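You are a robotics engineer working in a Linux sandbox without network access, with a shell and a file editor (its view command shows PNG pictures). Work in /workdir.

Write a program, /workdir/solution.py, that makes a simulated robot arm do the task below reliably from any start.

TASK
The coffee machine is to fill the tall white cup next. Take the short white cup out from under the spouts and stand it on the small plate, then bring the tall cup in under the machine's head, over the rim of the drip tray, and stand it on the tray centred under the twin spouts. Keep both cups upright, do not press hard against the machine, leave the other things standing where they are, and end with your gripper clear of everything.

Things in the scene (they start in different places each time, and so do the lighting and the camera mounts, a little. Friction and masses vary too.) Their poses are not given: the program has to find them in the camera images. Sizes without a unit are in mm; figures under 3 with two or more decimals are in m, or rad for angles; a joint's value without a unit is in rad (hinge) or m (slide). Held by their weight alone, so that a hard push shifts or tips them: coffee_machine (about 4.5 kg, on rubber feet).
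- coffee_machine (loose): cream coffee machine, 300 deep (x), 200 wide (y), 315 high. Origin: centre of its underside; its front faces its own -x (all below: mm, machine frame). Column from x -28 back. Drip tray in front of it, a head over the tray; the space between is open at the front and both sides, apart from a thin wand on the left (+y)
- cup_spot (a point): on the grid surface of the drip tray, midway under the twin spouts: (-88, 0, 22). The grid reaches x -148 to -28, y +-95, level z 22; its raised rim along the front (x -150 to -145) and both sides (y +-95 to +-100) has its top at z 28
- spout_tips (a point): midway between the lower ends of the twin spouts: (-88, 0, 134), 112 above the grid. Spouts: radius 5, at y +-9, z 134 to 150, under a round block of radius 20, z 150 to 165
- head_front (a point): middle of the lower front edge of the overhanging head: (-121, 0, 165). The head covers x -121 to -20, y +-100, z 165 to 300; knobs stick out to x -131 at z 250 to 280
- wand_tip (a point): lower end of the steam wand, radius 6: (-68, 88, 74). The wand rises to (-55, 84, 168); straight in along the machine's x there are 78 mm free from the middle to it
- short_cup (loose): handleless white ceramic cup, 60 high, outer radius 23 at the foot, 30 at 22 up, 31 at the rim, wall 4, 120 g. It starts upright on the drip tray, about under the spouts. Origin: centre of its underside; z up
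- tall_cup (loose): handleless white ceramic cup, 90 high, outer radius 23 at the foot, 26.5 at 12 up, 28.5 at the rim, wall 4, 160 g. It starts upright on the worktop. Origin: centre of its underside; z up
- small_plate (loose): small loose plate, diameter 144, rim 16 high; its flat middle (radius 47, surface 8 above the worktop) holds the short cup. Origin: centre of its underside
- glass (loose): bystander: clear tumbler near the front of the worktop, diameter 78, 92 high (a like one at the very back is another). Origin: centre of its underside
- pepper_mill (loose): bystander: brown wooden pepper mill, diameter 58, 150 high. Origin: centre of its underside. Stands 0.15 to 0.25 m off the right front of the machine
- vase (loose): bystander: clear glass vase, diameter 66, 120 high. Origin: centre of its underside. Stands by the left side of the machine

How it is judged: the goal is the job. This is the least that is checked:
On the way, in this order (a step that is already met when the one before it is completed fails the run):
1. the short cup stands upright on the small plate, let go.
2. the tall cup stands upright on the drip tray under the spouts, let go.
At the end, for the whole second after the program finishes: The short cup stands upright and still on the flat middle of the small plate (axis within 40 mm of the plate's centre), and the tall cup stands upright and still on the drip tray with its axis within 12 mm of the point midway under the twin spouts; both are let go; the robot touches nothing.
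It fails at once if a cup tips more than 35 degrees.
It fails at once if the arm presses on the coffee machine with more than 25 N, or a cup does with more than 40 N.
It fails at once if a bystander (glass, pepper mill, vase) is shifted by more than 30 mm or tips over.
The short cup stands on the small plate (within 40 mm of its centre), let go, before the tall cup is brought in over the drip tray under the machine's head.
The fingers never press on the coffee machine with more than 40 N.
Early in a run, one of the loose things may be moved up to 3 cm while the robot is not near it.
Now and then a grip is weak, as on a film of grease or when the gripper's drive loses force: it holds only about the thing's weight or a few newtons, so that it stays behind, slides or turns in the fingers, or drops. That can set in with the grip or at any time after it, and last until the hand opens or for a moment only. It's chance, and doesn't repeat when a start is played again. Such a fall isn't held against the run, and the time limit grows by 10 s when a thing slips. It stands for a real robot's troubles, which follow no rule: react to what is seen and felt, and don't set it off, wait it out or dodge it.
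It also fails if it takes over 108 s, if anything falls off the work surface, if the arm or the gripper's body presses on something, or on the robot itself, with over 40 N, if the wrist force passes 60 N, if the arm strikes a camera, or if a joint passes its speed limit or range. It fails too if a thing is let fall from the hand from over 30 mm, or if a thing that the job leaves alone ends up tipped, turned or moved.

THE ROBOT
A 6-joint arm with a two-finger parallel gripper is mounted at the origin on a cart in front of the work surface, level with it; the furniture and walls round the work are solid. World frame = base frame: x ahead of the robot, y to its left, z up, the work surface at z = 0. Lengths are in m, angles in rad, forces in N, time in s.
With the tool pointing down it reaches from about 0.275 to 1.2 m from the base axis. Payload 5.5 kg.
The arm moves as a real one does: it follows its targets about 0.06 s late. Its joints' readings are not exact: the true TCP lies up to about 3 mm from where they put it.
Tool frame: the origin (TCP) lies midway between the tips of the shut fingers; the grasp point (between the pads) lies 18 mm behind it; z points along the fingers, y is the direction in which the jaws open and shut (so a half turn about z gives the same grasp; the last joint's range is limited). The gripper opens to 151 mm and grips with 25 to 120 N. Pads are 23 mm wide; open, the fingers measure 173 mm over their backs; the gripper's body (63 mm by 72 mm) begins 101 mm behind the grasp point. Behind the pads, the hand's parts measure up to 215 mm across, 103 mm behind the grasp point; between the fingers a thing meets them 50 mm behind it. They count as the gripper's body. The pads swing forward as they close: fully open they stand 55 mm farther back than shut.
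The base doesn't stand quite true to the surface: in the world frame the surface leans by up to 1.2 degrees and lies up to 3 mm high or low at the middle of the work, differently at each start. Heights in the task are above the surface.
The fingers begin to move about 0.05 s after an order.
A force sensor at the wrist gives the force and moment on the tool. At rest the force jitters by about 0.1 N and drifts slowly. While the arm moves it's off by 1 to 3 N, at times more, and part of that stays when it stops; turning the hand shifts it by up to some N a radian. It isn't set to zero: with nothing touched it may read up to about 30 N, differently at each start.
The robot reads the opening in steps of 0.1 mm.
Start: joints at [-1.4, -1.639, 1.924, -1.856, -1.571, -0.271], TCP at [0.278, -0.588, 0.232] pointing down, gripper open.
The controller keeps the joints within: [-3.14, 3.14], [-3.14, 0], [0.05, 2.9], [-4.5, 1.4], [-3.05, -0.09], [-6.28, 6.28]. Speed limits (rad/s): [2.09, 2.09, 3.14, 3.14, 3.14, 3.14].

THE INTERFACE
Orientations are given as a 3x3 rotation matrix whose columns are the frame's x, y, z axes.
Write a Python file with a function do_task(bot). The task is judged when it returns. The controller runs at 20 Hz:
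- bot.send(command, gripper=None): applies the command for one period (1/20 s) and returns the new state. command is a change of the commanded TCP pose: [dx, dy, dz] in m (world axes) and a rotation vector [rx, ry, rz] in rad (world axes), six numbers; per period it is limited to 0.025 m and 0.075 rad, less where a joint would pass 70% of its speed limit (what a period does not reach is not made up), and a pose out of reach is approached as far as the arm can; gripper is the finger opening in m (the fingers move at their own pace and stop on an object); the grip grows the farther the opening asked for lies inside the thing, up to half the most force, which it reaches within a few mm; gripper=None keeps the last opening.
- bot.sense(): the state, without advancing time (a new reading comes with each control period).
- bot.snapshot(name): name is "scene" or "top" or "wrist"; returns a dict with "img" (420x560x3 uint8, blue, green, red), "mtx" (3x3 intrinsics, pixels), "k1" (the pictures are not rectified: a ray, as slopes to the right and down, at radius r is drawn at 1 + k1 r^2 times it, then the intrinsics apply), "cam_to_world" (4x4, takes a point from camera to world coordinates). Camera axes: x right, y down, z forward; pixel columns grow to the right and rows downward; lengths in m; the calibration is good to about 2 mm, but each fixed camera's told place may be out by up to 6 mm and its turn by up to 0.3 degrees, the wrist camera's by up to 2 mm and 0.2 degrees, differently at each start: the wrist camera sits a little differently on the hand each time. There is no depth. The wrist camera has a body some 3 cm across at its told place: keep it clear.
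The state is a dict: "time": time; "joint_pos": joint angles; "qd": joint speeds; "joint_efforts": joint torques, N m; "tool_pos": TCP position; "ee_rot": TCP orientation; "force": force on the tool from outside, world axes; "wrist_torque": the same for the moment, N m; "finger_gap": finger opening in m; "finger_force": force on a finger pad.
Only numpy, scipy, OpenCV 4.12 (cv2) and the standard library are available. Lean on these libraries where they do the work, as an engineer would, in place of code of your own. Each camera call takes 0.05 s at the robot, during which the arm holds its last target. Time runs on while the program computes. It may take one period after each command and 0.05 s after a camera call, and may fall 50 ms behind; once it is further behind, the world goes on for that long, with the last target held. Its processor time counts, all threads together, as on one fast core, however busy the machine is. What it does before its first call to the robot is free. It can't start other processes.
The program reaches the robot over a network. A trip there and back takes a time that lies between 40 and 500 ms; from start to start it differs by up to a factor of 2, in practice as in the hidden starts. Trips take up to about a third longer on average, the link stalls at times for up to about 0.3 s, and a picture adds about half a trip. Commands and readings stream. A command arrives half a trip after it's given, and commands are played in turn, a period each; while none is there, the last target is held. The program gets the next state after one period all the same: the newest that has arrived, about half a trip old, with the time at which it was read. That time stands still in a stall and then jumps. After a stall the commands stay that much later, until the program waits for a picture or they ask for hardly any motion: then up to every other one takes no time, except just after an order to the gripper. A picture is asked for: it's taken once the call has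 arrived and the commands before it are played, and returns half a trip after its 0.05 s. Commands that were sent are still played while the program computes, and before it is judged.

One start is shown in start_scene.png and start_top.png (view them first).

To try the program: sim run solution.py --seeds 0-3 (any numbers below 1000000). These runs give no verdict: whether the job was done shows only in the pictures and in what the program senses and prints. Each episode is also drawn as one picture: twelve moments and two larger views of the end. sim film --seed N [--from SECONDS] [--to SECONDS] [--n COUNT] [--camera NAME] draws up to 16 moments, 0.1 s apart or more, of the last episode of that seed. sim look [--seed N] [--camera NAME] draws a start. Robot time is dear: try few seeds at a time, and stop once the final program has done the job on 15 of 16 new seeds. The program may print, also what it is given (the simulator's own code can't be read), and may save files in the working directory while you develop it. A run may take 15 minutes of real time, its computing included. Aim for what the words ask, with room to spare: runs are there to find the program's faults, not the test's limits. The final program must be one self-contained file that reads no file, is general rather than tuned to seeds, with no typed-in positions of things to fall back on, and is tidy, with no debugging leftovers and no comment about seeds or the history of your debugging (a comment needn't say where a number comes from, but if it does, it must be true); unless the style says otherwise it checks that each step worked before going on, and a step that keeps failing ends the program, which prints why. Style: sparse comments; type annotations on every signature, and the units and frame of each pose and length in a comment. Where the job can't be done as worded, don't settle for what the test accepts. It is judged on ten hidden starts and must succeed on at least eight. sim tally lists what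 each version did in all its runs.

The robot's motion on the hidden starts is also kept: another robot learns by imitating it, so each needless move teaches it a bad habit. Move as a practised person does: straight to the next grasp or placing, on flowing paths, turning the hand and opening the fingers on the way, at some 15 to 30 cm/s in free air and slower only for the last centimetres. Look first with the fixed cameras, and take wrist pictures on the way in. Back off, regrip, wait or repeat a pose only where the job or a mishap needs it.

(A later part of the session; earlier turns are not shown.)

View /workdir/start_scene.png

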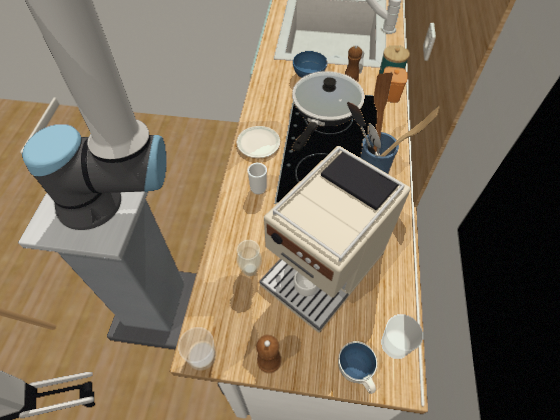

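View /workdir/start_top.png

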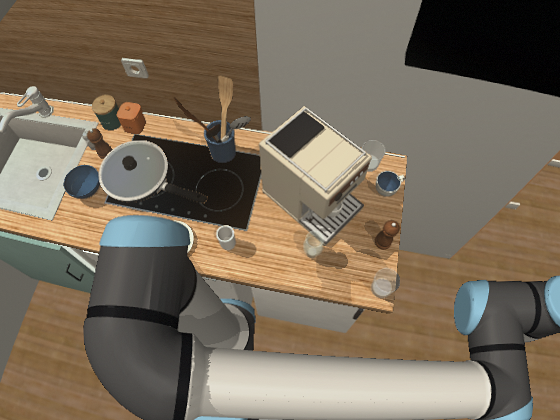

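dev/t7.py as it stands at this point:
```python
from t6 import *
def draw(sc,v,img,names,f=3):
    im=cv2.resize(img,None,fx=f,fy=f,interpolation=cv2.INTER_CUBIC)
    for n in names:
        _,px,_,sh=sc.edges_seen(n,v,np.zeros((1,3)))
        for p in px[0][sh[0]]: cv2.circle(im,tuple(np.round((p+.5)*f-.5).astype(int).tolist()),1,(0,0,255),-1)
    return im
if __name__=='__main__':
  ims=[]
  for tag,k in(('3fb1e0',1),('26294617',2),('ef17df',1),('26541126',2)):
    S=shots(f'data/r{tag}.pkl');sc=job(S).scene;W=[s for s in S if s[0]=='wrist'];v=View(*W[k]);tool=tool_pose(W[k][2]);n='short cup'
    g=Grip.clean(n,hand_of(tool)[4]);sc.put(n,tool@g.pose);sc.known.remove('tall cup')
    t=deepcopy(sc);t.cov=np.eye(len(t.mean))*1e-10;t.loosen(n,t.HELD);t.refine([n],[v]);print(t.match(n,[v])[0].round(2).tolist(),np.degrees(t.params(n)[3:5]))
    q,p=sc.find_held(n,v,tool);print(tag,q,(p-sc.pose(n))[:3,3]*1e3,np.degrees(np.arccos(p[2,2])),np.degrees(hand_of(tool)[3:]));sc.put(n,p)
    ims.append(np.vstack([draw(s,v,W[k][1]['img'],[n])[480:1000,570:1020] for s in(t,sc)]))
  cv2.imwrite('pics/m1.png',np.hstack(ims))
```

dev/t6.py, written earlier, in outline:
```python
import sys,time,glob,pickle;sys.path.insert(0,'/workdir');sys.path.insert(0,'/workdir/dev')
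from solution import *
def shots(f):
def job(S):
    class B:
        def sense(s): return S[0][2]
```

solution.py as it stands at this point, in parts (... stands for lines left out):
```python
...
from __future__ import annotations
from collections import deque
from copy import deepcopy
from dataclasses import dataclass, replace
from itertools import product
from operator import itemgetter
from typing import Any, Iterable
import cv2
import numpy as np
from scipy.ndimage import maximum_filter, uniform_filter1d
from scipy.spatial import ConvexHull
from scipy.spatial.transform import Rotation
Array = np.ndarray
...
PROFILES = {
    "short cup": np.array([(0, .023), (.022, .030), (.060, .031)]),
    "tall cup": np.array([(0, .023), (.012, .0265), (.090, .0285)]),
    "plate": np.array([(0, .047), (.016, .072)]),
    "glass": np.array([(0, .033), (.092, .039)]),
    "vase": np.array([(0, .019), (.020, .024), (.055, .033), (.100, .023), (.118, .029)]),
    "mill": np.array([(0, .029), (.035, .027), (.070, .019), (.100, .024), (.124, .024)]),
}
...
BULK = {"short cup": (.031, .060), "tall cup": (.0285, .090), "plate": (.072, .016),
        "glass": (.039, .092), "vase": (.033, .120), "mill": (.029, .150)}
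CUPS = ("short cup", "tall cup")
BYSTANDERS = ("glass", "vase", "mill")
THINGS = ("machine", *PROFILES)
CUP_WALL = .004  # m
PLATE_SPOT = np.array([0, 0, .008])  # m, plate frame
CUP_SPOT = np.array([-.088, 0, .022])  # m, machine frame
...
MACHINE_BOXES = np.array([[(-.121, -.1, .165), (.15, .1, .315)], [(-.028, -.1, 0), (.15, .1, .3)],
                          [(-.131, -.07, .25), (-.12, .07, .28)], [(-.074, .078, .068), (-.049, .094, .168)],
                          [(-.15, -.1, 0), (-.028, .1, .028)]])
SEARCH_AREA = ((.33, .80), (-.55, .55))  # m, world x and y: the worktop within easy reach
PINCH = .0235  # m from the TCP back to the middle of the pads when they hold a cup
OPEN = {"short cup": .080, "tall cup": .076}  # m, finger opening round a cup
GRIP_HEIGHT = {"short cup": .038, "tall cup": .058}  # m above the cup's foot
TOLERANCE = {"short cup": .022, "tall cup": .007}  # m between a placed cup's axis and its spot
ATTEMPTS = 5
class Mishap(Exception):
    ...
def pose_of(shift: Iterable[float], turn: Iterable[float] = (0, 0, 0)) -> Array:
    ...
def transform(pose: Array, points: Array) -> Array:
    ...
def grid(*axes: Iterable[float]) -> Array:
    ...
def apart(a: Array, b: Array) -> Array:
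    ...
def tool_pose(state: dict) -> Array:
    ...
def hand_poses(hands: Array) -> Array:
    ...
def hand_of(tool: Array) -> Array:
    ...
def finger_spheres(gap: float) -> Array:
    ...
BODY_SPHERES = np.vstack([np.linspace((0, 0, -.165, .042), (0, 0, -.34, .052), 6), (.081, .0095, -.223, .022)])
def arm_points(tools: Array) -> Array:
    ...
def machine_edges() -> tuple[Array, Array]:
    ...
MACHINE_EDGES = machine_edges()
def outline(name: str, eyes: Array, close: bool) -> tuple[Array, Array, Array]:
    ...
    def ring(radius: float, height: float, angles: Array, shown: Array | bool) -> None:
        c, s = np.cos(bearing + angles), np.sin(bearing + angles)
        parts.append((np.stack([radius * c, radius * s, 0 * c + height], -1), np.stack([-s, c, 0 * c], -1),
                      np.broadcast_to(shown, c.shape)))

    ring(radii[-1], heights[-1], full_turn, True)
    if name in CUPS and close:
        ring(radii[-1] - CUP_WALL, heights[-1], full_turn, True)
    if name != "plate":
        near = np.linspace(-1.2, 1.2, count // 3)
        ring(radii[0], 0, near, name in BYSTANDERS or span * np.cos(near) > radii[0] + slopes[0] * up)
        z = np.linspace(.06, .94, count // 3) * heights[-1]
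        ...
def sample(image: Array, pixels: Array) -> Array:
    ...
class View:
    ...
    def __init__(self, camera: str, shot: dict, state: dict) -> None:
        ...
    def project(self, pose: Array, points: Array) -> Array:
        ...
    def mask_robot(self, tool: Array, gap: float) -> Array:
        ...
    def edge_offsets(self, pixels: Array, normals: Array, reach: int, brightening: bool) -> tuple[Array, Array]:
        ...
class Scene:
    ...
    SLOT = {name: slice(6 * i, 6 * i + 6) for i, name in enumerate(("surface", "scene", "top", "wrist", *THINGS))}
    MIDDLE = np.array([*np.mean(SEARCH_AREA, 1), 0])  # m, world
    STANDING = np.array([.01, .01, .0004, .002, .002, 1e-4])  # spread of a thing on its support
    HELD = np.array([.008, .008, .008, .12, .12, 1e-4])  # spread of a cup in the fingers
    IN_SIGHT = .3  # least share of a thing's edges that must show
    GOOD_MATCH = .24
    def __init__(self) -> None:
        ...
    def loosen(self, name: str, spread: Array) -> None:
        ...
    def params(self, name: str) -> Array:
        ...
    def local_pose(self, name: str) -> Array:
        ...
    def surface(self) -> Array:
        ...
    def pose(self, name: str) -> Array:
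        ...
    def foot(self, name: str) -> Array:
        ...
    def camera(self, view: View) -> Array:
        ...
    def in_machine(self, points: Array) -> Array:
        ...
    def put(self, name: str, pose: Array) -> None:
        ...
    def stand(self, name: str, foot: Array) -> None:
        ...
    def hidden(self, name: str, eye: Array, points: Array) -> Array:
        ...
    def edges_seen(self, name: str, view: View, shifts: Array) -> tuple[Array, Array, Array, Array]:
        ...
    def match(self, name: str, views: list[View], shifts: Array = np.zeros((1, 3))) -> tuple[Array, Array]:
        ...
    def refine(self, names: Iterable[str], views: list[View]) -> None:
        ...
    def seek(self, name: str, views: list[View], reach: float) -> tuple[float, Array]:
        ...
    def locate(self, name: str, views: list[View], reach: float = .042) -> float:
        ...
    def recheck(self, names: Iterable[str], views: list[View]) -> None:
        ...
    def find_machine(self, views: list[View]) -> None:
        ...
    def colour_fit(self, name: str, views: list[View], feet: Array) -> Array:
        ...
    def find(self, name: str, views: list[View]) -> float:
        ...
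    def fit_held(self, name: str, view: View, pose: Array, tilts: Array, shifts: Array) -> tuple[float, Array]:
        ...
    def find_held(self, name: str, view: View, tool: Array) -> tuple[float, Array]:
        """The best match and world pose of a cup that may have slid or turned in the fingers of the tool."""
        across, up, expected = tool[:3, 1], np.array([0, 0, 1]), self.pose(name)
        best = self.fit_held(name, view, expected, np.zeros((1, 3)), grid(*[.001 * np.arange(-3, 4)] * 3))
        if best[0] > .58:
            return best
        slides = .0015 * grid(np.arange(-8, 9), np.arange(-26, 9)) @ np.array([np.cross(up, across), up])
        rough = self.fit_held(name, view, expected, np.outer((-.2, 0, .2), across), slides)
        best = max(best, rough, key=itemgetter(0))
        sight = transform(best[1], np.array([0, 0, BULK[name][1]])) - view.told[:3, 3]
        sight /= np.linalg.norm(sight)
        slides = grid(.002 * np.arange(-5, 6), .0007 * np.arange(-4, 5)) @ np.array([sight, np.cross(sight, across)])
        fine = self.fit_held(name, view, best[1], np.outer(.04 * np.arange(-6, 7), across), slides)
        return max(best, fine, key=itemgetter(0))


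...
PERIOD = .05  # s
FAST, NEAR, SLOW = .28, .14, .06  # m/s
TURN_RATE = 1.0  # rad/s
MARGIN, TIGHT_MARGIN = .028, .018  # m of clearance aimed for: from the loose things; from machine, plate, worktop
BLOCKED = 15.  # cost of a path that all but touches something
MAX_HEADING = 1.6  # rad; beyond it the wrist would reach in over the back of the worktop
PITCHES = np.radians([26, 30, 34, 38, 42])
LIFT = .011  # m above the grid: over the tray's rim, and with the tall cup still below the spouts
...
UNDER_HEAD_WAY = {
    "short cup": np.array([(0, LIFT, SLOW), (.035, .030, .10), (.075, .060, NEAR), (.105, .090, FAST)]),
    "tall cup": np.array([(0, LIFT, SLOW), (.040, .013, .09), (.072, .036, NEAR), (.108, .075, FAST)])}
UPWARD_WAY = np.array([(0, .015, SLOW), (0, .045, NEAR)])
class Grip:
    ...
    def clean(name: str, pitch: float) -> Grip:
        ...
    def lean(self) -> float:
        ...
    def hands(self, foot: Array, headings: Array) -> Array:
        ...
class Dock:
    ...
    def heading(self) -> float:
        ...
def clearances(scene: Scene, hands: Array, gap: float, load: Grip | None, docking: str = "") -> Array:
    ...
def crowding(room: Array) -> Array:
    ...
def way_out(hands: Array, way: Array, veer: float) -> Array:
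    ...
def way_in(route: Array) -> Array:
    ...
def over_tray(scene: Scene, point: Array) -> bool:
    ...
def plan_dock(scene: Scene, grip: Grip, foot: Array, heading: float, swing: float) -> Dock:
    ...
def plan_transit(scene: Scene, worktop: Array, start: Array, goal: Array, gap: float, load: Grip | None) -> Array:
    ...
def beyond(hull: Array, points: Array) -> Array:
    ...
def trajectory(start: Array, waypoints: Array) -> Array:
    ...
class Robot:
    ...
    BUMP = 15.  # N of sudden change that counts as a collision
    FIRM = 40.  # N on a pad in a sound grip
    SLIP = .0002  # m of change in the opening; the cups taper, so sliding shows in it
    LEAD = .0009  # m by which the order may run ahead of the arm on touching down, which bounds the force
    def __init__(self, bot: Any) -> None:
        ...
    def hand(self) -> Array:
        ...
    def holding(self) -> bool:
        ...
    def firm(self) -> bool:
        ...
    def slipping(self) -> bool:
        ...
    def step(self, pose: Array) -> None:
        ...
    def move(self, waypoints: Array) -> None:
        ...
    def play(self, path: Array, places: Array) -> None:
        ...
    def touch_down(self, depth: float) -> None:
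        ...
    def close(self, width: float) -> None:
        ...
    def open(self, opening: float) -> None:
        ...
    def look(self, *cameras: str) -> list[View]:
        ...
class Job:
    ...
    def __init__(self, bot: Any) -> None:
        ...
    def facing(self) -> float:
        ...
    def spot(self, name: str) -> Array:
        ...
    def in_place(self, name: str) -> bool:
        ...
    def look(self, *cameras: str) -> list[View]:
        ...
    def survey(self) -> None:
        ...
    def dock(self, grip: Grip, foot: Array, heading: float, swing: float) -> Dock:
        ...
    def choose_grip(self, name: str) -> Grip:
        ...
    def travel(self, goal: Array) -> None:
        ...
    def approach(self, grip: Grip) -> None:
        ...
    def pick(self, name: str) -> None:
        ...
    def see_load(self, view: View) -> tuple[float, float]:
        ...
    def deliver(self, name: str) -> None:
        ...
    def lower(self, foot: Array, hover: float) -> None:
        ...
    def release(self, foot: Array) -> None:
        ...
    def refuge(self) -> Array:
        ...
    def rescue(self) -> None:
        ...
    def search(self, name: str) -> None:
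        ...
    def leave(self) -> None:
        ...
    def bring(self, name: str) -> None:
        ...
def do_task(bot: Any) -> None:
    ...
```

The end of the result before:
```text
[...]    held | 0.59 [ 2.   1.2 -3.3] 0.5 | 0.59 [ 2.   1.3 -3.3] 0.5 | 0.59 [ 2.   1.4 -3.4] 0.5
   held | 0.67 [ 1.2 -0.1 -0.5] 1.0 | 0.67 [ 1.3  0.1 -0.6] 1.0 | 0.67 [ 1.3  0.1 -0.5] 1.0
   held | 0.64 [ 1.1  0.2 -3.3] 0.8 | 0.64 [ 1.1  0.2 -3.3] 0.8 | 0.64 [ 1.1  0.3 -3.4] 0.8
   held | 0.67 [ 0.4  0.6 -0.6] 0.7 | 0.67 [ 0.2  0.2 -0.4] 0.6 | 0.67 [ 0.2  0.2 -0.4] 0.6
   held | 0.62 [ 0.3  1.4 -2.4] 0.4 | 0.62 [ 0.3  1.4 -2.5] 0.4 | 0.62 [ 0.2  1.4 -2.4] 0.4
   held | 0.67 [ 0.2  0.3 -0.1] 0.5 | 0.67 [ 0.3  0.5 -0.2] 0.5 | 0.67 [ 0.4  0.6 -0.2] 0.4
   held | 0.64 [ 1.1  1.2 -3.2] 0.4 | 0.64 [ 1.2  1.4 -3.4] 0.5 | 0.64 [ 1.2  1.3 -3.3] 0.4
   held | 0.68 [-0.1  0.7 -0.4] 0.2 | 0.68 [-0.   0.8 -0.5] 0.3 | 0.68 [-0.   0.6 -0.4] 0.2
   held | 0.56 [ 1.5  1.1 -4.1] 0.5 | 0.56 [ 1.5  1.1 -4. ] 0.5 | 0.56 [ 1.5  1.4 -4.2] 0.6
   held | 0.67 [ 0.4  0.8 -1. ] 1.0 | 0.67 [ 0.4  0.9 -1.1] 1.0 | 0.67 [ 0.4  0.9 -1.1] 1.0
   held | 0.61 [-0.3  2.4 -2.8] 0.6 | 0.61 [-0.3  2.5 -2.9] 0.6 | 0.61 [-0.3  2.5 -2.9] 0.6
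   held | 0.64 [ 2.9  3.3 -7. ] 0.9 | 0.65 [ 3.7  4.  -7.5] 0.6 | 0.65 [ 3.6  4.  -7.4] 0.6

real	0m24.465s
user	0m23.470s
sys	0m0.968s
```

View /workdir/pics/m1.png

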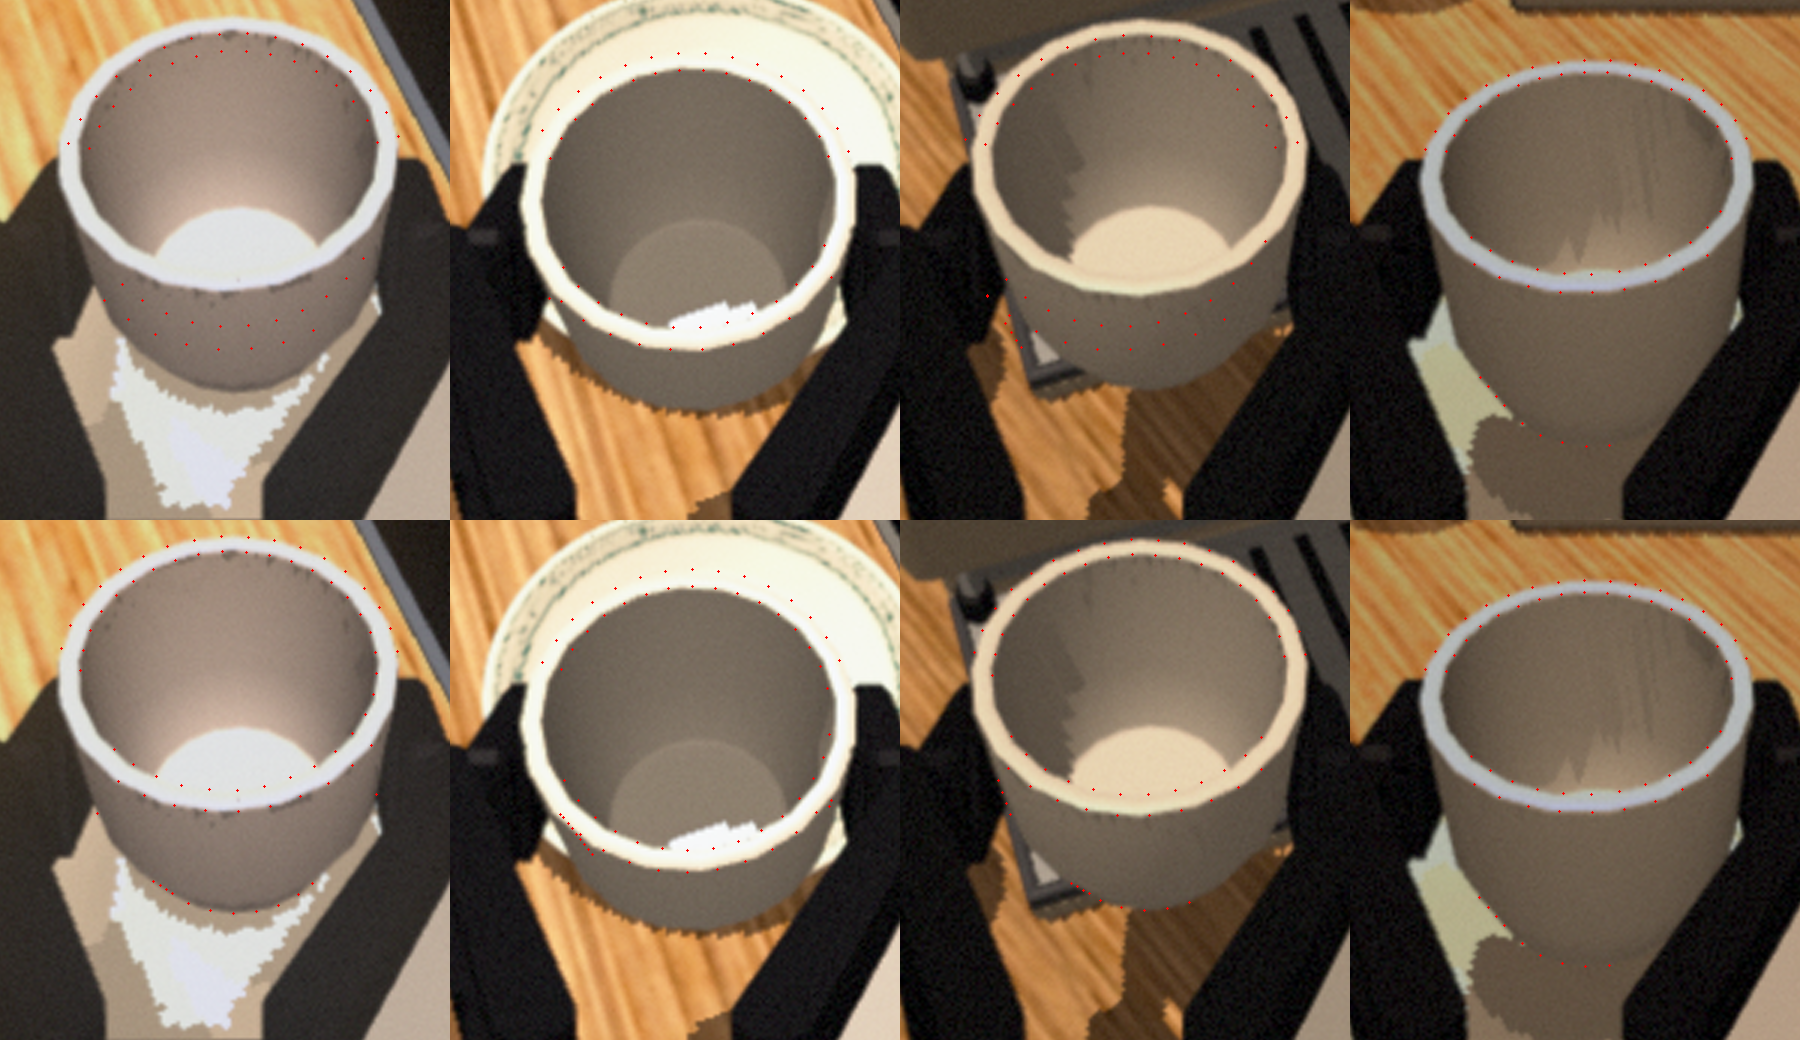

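```bash
cd /workdir; python3 - <<'E'
s=open('solution.py').read()
s=s.replace('''        ring(radii[0], 0, near, name in BYSTANDERS or span * np.cos(near) > radii[0] + slopes[0] * up)
''','''        foot_shows = name in BYSTANDERS or span * np.cos(near) > radii[0] + slopes[0] * up
        ring(radii[0], 0, near, foot_shows)
        if name in CUPS and close:  # from steeply above, the bend in the wall hides the foot
            ring(radii[1], heights[1], near, ~foot_shows)
''')
s=s.replace('''        best = self.fit_held(name, view, expected, np.zeros((1, 3)), grid(*[.001 * np.arange(-3, 4)] * 3))
        if best[0] > .58:
            return best
''','''        quality, pose = self.fit_held(name, view, expected, np.zeros((1, 3)), grid(*[.001 * np.arange(-3, 4)] * 3))
        best = (quality + .03, pose)  # a cup that has stayed put is likelier
        if quality > .56:
            return best
''')
open('solution.py','w').write(s)
E
cat solution.py dev/rec.py > dev/cur.py; OMP_NUM_THREADS=1 python3 dev/t7.py; OMP_NUM_THREADS=1 python3 dev/t6.py | grep -v -e displ -e final
```

```text
[0.22] [ 0.3 -0.5]
3fb1e0 0.5880241399978103 [-1.3  2.5  1.5] 6.160149864118144 [68.4 42.6]
[0.5] [-0.9  0.4]
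26294617 0.5342492584090237 [ 0.2  1.6 -5.6] 0.23222646258618695 [69.4 42.5]
[0.23] [-2.3 -1.7]
ef17df 0.5900134782707809 [ 4.2  2.8 -3.8] 4.835957850867725 [50.6 42.6]
[0.62] [0.2 0.1]
26541126 0.6474021706449081 [ 0.4  1.7 -3.6] 0.4457475491291907 [56.2 25.9]
data/r26294617.pkl 0.86 [0.6, 0.49] [-1.6 -1.2 -2.2]
   held | 0.54 [ 0.5  2.3 -5. ] 0.3 | 0.51 [ 0.6  2.4 -5.1] 0.2 | 0.51 [ 0.5  2.5 -5.1] 0.3
   held | 0.58 [-0.1  0.1 -2.1] 0.4 | 0.55 [-1.3 -0.6 -1.5] 0.9 | 0.55 [-1.4 -0.7 -1.4] 0.9
data/r26294643.pkl 0.85 [0.57, 0.41] [-3.6  0.1 -0.9]
   held | 0.63 [-0.2  2.5 -2.7] 0.4 | 0.60 [-1.9 -0.7 -0.6] 1.5 | 0.60 [-1.9 -0.7 -0.6] 1.5
   held | 0.67 [-0.   2.3 -1.8] 0.7 | 0.64 [-0.   2.2 -1.8] 0.6 | 0.64 [-0.   2.3 -1.8] 0.7
data/r26494243.pkl 0.82 [0.53, 0.51] [2.7 2.4 0. ]
   held | 0.62 [-0.2  2.1 -4.3] 0.5 | 0.59 [-0.1  2.2 -4.3] 0.6 | 0.59 [-0.2  2.2 -4.4] 0.6
   held | 0.68 [0.6 1.6 1.8] 2.3 | 0.65 [0.7 1.8 1.7] 2.2 | 0.65 [0.7 1.8 1.7] 2.2
data/r26494273.pkl 0.85 [0.59, 0.34] [-0.5  3.4 -1.2]
   held | 0.61 [ 2.   1.2 -3.3] 0.5 | 0.57 [ 2.   1.5 -3.4] 0.5 | 0.58 [ 2.   1.3 -3.3] 0.5
   held | 0.67 [ 1.2 -0.  -0.5] 0.9 | 0.64 [ 1.2  0.  -0.5] 0.9 | 0.64 [ 1.2  0.1 -0.6] 0.9
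data/r26494370.pkl 0.84 [0.56, 0.6] [ 0.6  5.4 -0.6]
   held | 0.65 [ 1.1  0.2 -3.3] 0.7 | 0.62 [ 1.1  0.2 -3.3] 0.8 | 0.62 [ 1.1  0.3 -3.4] 0.8
   held | 0.68 [ 0.3  0.6 -0.6] 0.8 | 0.65 [ 0.1  0.2 -0.4] 0.6 | 0.65 [ 0.4  0.6 -0.6] 0.7
data/r26540336.pkl 0.86 [0.59, 0.43] [-0.3  1.5  0.2]
   held | 0.63 [ 0.3  1.3 -2.4] 0.4 | 0.60 [ 0.3  1.4 -2.5] 0.4 | 0.60 [ 0.3  1.6 -2.6] 0.5
   held | 0.68 [ 0.2  0.4 -0.1] 0.5 | 0.65 [ 0.3  0.7 -0.2] 0.4 | 0.65 [ 0.3  0.6 -0.2] 0.4
data/r26541126.pkl 0.92 [0.54, 0.52] [-4.4  3.4 -1.2]
   held | 0.65 [ 1.2  1.3 -3.3] 0.4 | 0.62 [ 1.2  1.4 -3.4] 0.5 | 0.62 [ 1.2  1.4 -3.3] 0.4
   held | 0.69 [-0.   0.6 -0.4] 0.2 | 0.66 [-0.   0.8 -0.5] 0.3 | 0.66 [ 0.   0.6 -0.4] 0.2
data/r26546054.pkl 0.9 [0.59, 0.56] [-1.7 -1.4 -1.8]
   held | 0.59 [ 1.6  1.3 -4.1] 0.5 | 0.56 [ 1.6  1.3 -4.1] 0.5 | 0.56 [ 1.6  1.3 -4.2] 0.5
   held | 0.67 [ 0.5  0.6 -1. ] 0.9 | 0.64 [ 0.4  0.5 -1. ] 0.9 | 0.64 [ 0.5  0.8 -1.1] 0.9
data/r26569306.pkl 0.9 [0.55, 0.56] [-3.4  1.2 -1.5]
   held | 0.62 [-0.3  2.4 -2.8] 0.6 | 0.60 [-0.2  2.5 -3. ] 0.6 | 0.59 [-0.3  2.6 -2.9] 0.7
   held | 0.65 [ 2.9  3.3 -7. ] 0.9 | 0.63 [ 3.6  4.  -7.5] 0.6 | 0.63 [ 3.6  4.  -7.4] 0.6
```

```bash
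cd /workdir; cat > dev/fault.py <<'E'

_dt = do_task
def do_task(bot):
    st = dict(on=False, done=False, z0=None, gap=None)
    want = .050 if MODE[0] == 's' else .045
    def fix(r):
        r = dict(r)
        if st['on']:
            if MODE[1] == 'weak': r['finger_force'] = 9.
            elif MODE[1] == 'grease': r['finger_force'] = 62.; r['finger_gap'] = st['gap']
        return r
    class F:
        def send(s, c, g=None):
            r = bot.sense(); held = abs(g - want) < 1e-4 and r['finger_force'] > 40; p = r['tool_pos']
            if held and st['z0'] is None and abs(c[2]) > 0: st['z0'] = p[2]; st['gap'] = r['finger_gap']
            if g > .07 and st['on']: st['on'] = False
            if held and st['z0'] is not None and not st['done']:
                if {'start': True, 'high': p[2] > st['z0'] + .085, 'tray': p[0] > .625 and p[2] < .1 and p[1] < 0}[MODE[2]]:
                    st['on'] = st['done'] = True; print('FAULT', MODE, round(r['time'], 1))
            if st['on'] and MODE[1] == 'grease':
                if p[2] > st['z0'] + .04: st['on'] = False
                else: g = .066
            return fix(bot.send(c, g))
        def sense(s): return fix(bot.sense())
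        def snapshot(s, n): return bot.snapshot(n)
    _dt(F())
E
i=20; for m in "'t','weak','high'" "'t','weak','tray'" "'t','grease','start'" "'s','grease','start'" "'s','weak','high'"; do (cat solution.py dev/rec.py; echo "MODE=($m)"; cat dev/fault.py) > dev/f$i.py; sim run dev/f$i.py --seeds $i --film > dev/o$i.txt 2>&1; i=$((i+1)); done; cat dev/o2[0-4].txt | cut -c1-420
```

```text
seed 20: ran (34.66 s, 2.4 s of it while the program computed)
  peaks (forces smoothed over 0.04 s; joint_speed as a share of its limit): {'wrist_N': 15.18, 'joint_speed': 0.5}
  printed:
    log d8654e
      loc machine q=0.48 [-1.  -6.8  3.3];  loc machine q=0.55 [-0.2  2.8 -0.4];  loc short cup q=0.51 [ 7.4 -4.5 -0.3];  loc plate q=0.62 [-18.6  -8.6  -0. ];  held q=0.42 [ 0.7 -0.6 -0.1] tilt 1.3;  touch 0.1 hand [73. 41.]
      loc short cup q=0.36 [ 0.6 -0.3 -0.9];  loc tall cup q=0.64 [ 1.4  1.4 -0.6];FAULT ('t', 'weak', 'high') 20.8
    At 21.0 s: the cup is slipping.
      held q=0.59 [ 2.9  0.7 -1.5] tilt 0.7;  touch -1.5 hand [27. 26.]
      loc tall cup q=0.58 [-0.5 -1.2 -0.6];  held q=0.55 [ 2.5 -0.8 -0.9] tilt 0.9;  touch -0.9 hand [36. 26.]
      loc tall cup q=0.54 [-0.7 -0.4 -0.3];  loc tall cup q=0.49 [ 0.1 -0.  -0.2];Done. As seen: short cup 0.7 mm from the plate's centre, tall cup 1.1 mm from the spot.
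seed 20 drawn, picture: /workdir/pics/film_32_20.png
1 run
seed 21: ran (37.45 s, 1.93 s of it while the program computed)
  peaks (forces smoothed over 0.04 s; joint_speed as a share of its limit): {'wrist_N': 11.17, 'joint_speed': 0.53}
  printed:
    log 80c56f
      loc machine q=0.37 [-5.4 -3.4  1.2];  loc machine q=0.57 [-3.7 -2.1 -0.4];  loc short cup q=0.62 [-5.8 -0.2 -0.3];  held q=0.61 [ 0.6  0.7 -1.7] tilt 0.1;  touch -0.4 hand [69. 41.]
      loc short cup q=0.58 [-0.3 -1.1 -0.5];  loc tall cup q=0.68 [22.8  0.3 -0.7];  loc tall cup q=0.71 [1.1 0.3 0.1];At 20.7 s: the grip on the tall cup is not sound.
      held q=0.68 [-0.7  0.8 -0.1] tilt 0.5;FAULT ('t', 'weak', 'tray') 24.0
    At 24.2 s: the cup is slipping.
      held q=0.66 [-0.4 -0.2 -0.1] tilt 0.6;  touch -1.0 hand [41. 29.]
      loc tall cup q=0.62 [ 0.3 -0.7 -0.6];  held q=0.65 [ 0.9  0.7 -1.1] tilt 1.2;At 31.1 s: the cup is slipping.
      held q=0.55 [ 0.4 -0.8  0.5] tilt 0.6;  touch -1.0 hand [41. 28.]
      loc tall cup q=0.56 [-1.4 -0.8 -0.3];  loc tall cup q=0.57 [ 0.6  0.1 -0.1];Done. As seen: short cup 1.7 mm from the plate's centre, tall cup 1.9 mm from the spot.
seed 21 drawn, picture: /workdir/pics/film_33_21.png
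1 run
seed 22: ran (35.33 s, 2.96 s of it while the program computed)
  peaks (forces smoothed over 0.04 s; joint_speed as a share of its limit): {'wrist_N': 12.58, 'joint_speed': 0.48}
  printed:
    log 9c85f7
      loc machine q=0.47 [-5.1  2.7 -1. ];  loc machine q=0.59 [ 2.5  1.9 -1.9];  loc short cup q=0.52 [-8.1  5.1 -0. ];  loc plate q=0.55 [-9.3 10.3  0. ];  held q=0.58 [ 0.2  0.2 -0.5] tilt 0.0;  touch -2.2 hand [72. 41.]
      loc short cup q=0.55 [ 0.3 -1.2 -1.5];  loc tall cup q=0.70 [ 0.2 -0.6 -0.5];FAULT ('t', 'grease', 'start') 19.4
    At 20.4 s: the cup is slipping.
      held q=0.12 [-15.3 -23.7 -42.3] tilt 10.0;At 20.7 s: the tall cup is no longer in the fingers.
      loc tall cup q=0.26 [  1.7 -42.2   0.3];  loc tall cup q=0.25 [ -6.3 -41.8   0.2];  loc tall cup q=0.74 [ 2.  -2.9 -0.3];  loc tall cup q=0.70 [ 0.1  0.7 -0.3];  held q=0.68 [ 0.2  0.4 -0.4] tilt 0.1;  touch -0.8 hand [45. 29.]
      loc tall cup q=0.48 [-0.7 -1.4 -0.4];  loc tall cup q=0.47 [ 0.7  0.4 -0.2];Done. As seen: short cup 1.3 mm from the plate's centre, tall cup 1.5 mm from the spot.
seed 22 drawn, picture: /workdir/pics/film_34_22.png
1 run
seed 23: ran (36.79 s, 2.67 s of it while the program computed)
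  peaks (forces smoothed over 0.04 s; joint_speed as a share of its limit): {'wrist_N': 17.48, 'joint_speed': 0.55}
  printed:
    log 364aa3
      loc machine q=0.43 [ 2.5 -3.6  3. ];  loc machine q=0.58 [-1.3  1.2  0.9];  loc short cup q=0.55 [ 4.6 -3.1 -0.4];  loc tall cup q=0.63 [-13.6  -9.    0.1];FAULT ('s', 'grease', 'start') 6.7
    At 8.2 s: the cup is slipping.
      held q=0.23 [ 5.2  3.3 -6.1] tilt 10.7;At 8.6 s: the short cup is no longer in the fingers.
      loc short cup q=0.51 [ 6.7 -4.  -0. ];  loc short cup q=0.00 [0. 0. 0.];  loc short cup q=0.00 [0. 0. 0.];  loc machine q=0.65 [-0.1 -0.1 -0. ];  loc short cup q=0.56 [ 0.2  0.6 -0.3];  held q=0.69 [ 2.2  2.1 -1.3] tilt 0.6;  touch -0.9 hand [64. 26.]
      loc short cup q=0.61 [-0.5 -1.4 -0.4];  loc tall cup q=0.72 [-1.3 -3.7 -0.9];  held q=0.62 [ 1.   0.2 -0.1] tilt 0.4;  touch -1.0 hand [50. 34.]
      loc tall cup q=0.55 [-0.1 -1.9 -0.4];  loc tall cup q=0.54 [ 0.1 -0.5 -0.1];Done. As seen: short cup 1.9 mm from the plate's centre, tall cup 2.3 mm from the spot.
seed 23 drawn, picture: /workdir/pics/film_35_23.png
1 run
seed 24: ran (38.33 s, 1.82 s of it while the program computed)
  peaks (forces smoothed over 0.04 s; joint_speed as a share of its limit): {'wrist_N': 17.35, 'joint_speed': 0.51}
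  printed:
    log 2d9d1e
      loc machine q=0.46 [ 0.9  5.5 -1.1];  loc machine q=0.54 [3.2 0.3 1.6];  loc short cup q=0.43 [ 4.9  2.1 -0.5];  loc plate q=0.68 [24.1 -1.6  0.3];  loc short cup q=0.45 [ 4.3  6.4 -0.8];At 7.6 s: the grip on the short cup is not sound.
    FAULT ('s', 'weak', 'high') 10.6
    At 10.8 s: the cup is slipping.
      held q=0.59 [ 1.2  1.2 -3.8] tilt 1.1;  held q=0.61 [-1.   2.   2.7] tilt 0.4;  touch -1.4 hand [20. 35.]
      loc short cup q=0.63 [-0.1 -0.9 -1.1];  held q=0.60 [-1.8  1.2 -1. ] tilt 0.6;  touch 2.1 hand [69. 39.]
      loc short cup q=0.53 [-0.1  0.1  1.3];  loc tall cup q=0.71 [ 0.8 -0.2 -0.2];  held q=0.67 [-1.4  1.5 -0.1] tilt 0.0;  touch -0.3 hand [42. 27.]
      loc tall cup q=0.40 [ 0.7 -0.6 -0.2];  loc tall cup q=0.41 [-0.1  0.3 -0.1];Done. As seen: short cup 0.9 mm from the plate's centre, tall cup 0.7 mm from the spot.
seed 24 drawn, picture: /workdir/pics/film_36_24.png
1 run
```

View /workdir/pics/film_36_24.png

```bash
cd /workdir; cat > dev/paths.py <<'E'
import sys,pickle,cv2,numpy as np
sys.path.insert(0,'/workdir');sys.path.insert(0,'/workdir/dev')
from t6 import *
ims=[]
for t in sys.argv[1:]:
    f=f'/workdir/data/r{t}.pkl';sc=job(shots(f)).scene;L=pickle.load(open(f,'rb'));S=[e[3] for e in L if e[0]=='send']
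    H=np.array([hand_of(tool_pose(s)) for s in S]);T=np.array([s['time'] for s in S]);im=np.full((720,880,3),255,'u1')
    P=lambda p:(int((.42-p[1])*800),int((.75-p[0])*800));Q=lambda p:(int((.42-p[1])*800),int(600-p[2]*700))
    for n,(r,h) in BULK.items():
        p=sc.foot(n);cv2.circle(im,P(p),int(r*800),(150,150,150),1);cv2.rectangle(im,Q(p+(0,r,0)),Q(p+(0,-r,h)),(180,180,180))
    for lo,hi in MACHINE_BOXES[[0,4]]:
        c=transform(sc.pose('machine'),np.array([(lo[0],lo[1],0),(hi[0],lo[1],0),(hi[0],hi[1],0),(lo[0],hi[1],0)]));cv2.polylines(im,[np.array([P(x) for x in c])],True,(0,0,0))
    for s,h in zip(S,H):
        col=(0,0,255) if s['finger_force']>5 else (255,0,0);cv2.circle(im,P(h),1,col,-1);cv2.circle(im,Q(h),1,col,-1)
    v=np.linalg.norm(np.diff(H[:,:3],axis=0),axis=1)/np.maximum(np.diff(T),.02)
    cv2.polylines(im,[np.c_[T[1:]*22,715-v*300].astype(int)],False,(0,120,0));ims.append(im)
ims+=[ims[0]*0]*(len(ims)%2)
cv2.imwrite('/workdir/pics/m1.png',np.vstack([np.hstack(ims[i:i+2]) for i in range(0,len(ims),2)]))
E
python3 dev/paths.py b2c148 ee8635 482871 2d9d1e
```

View /workdir/pics/m1.png

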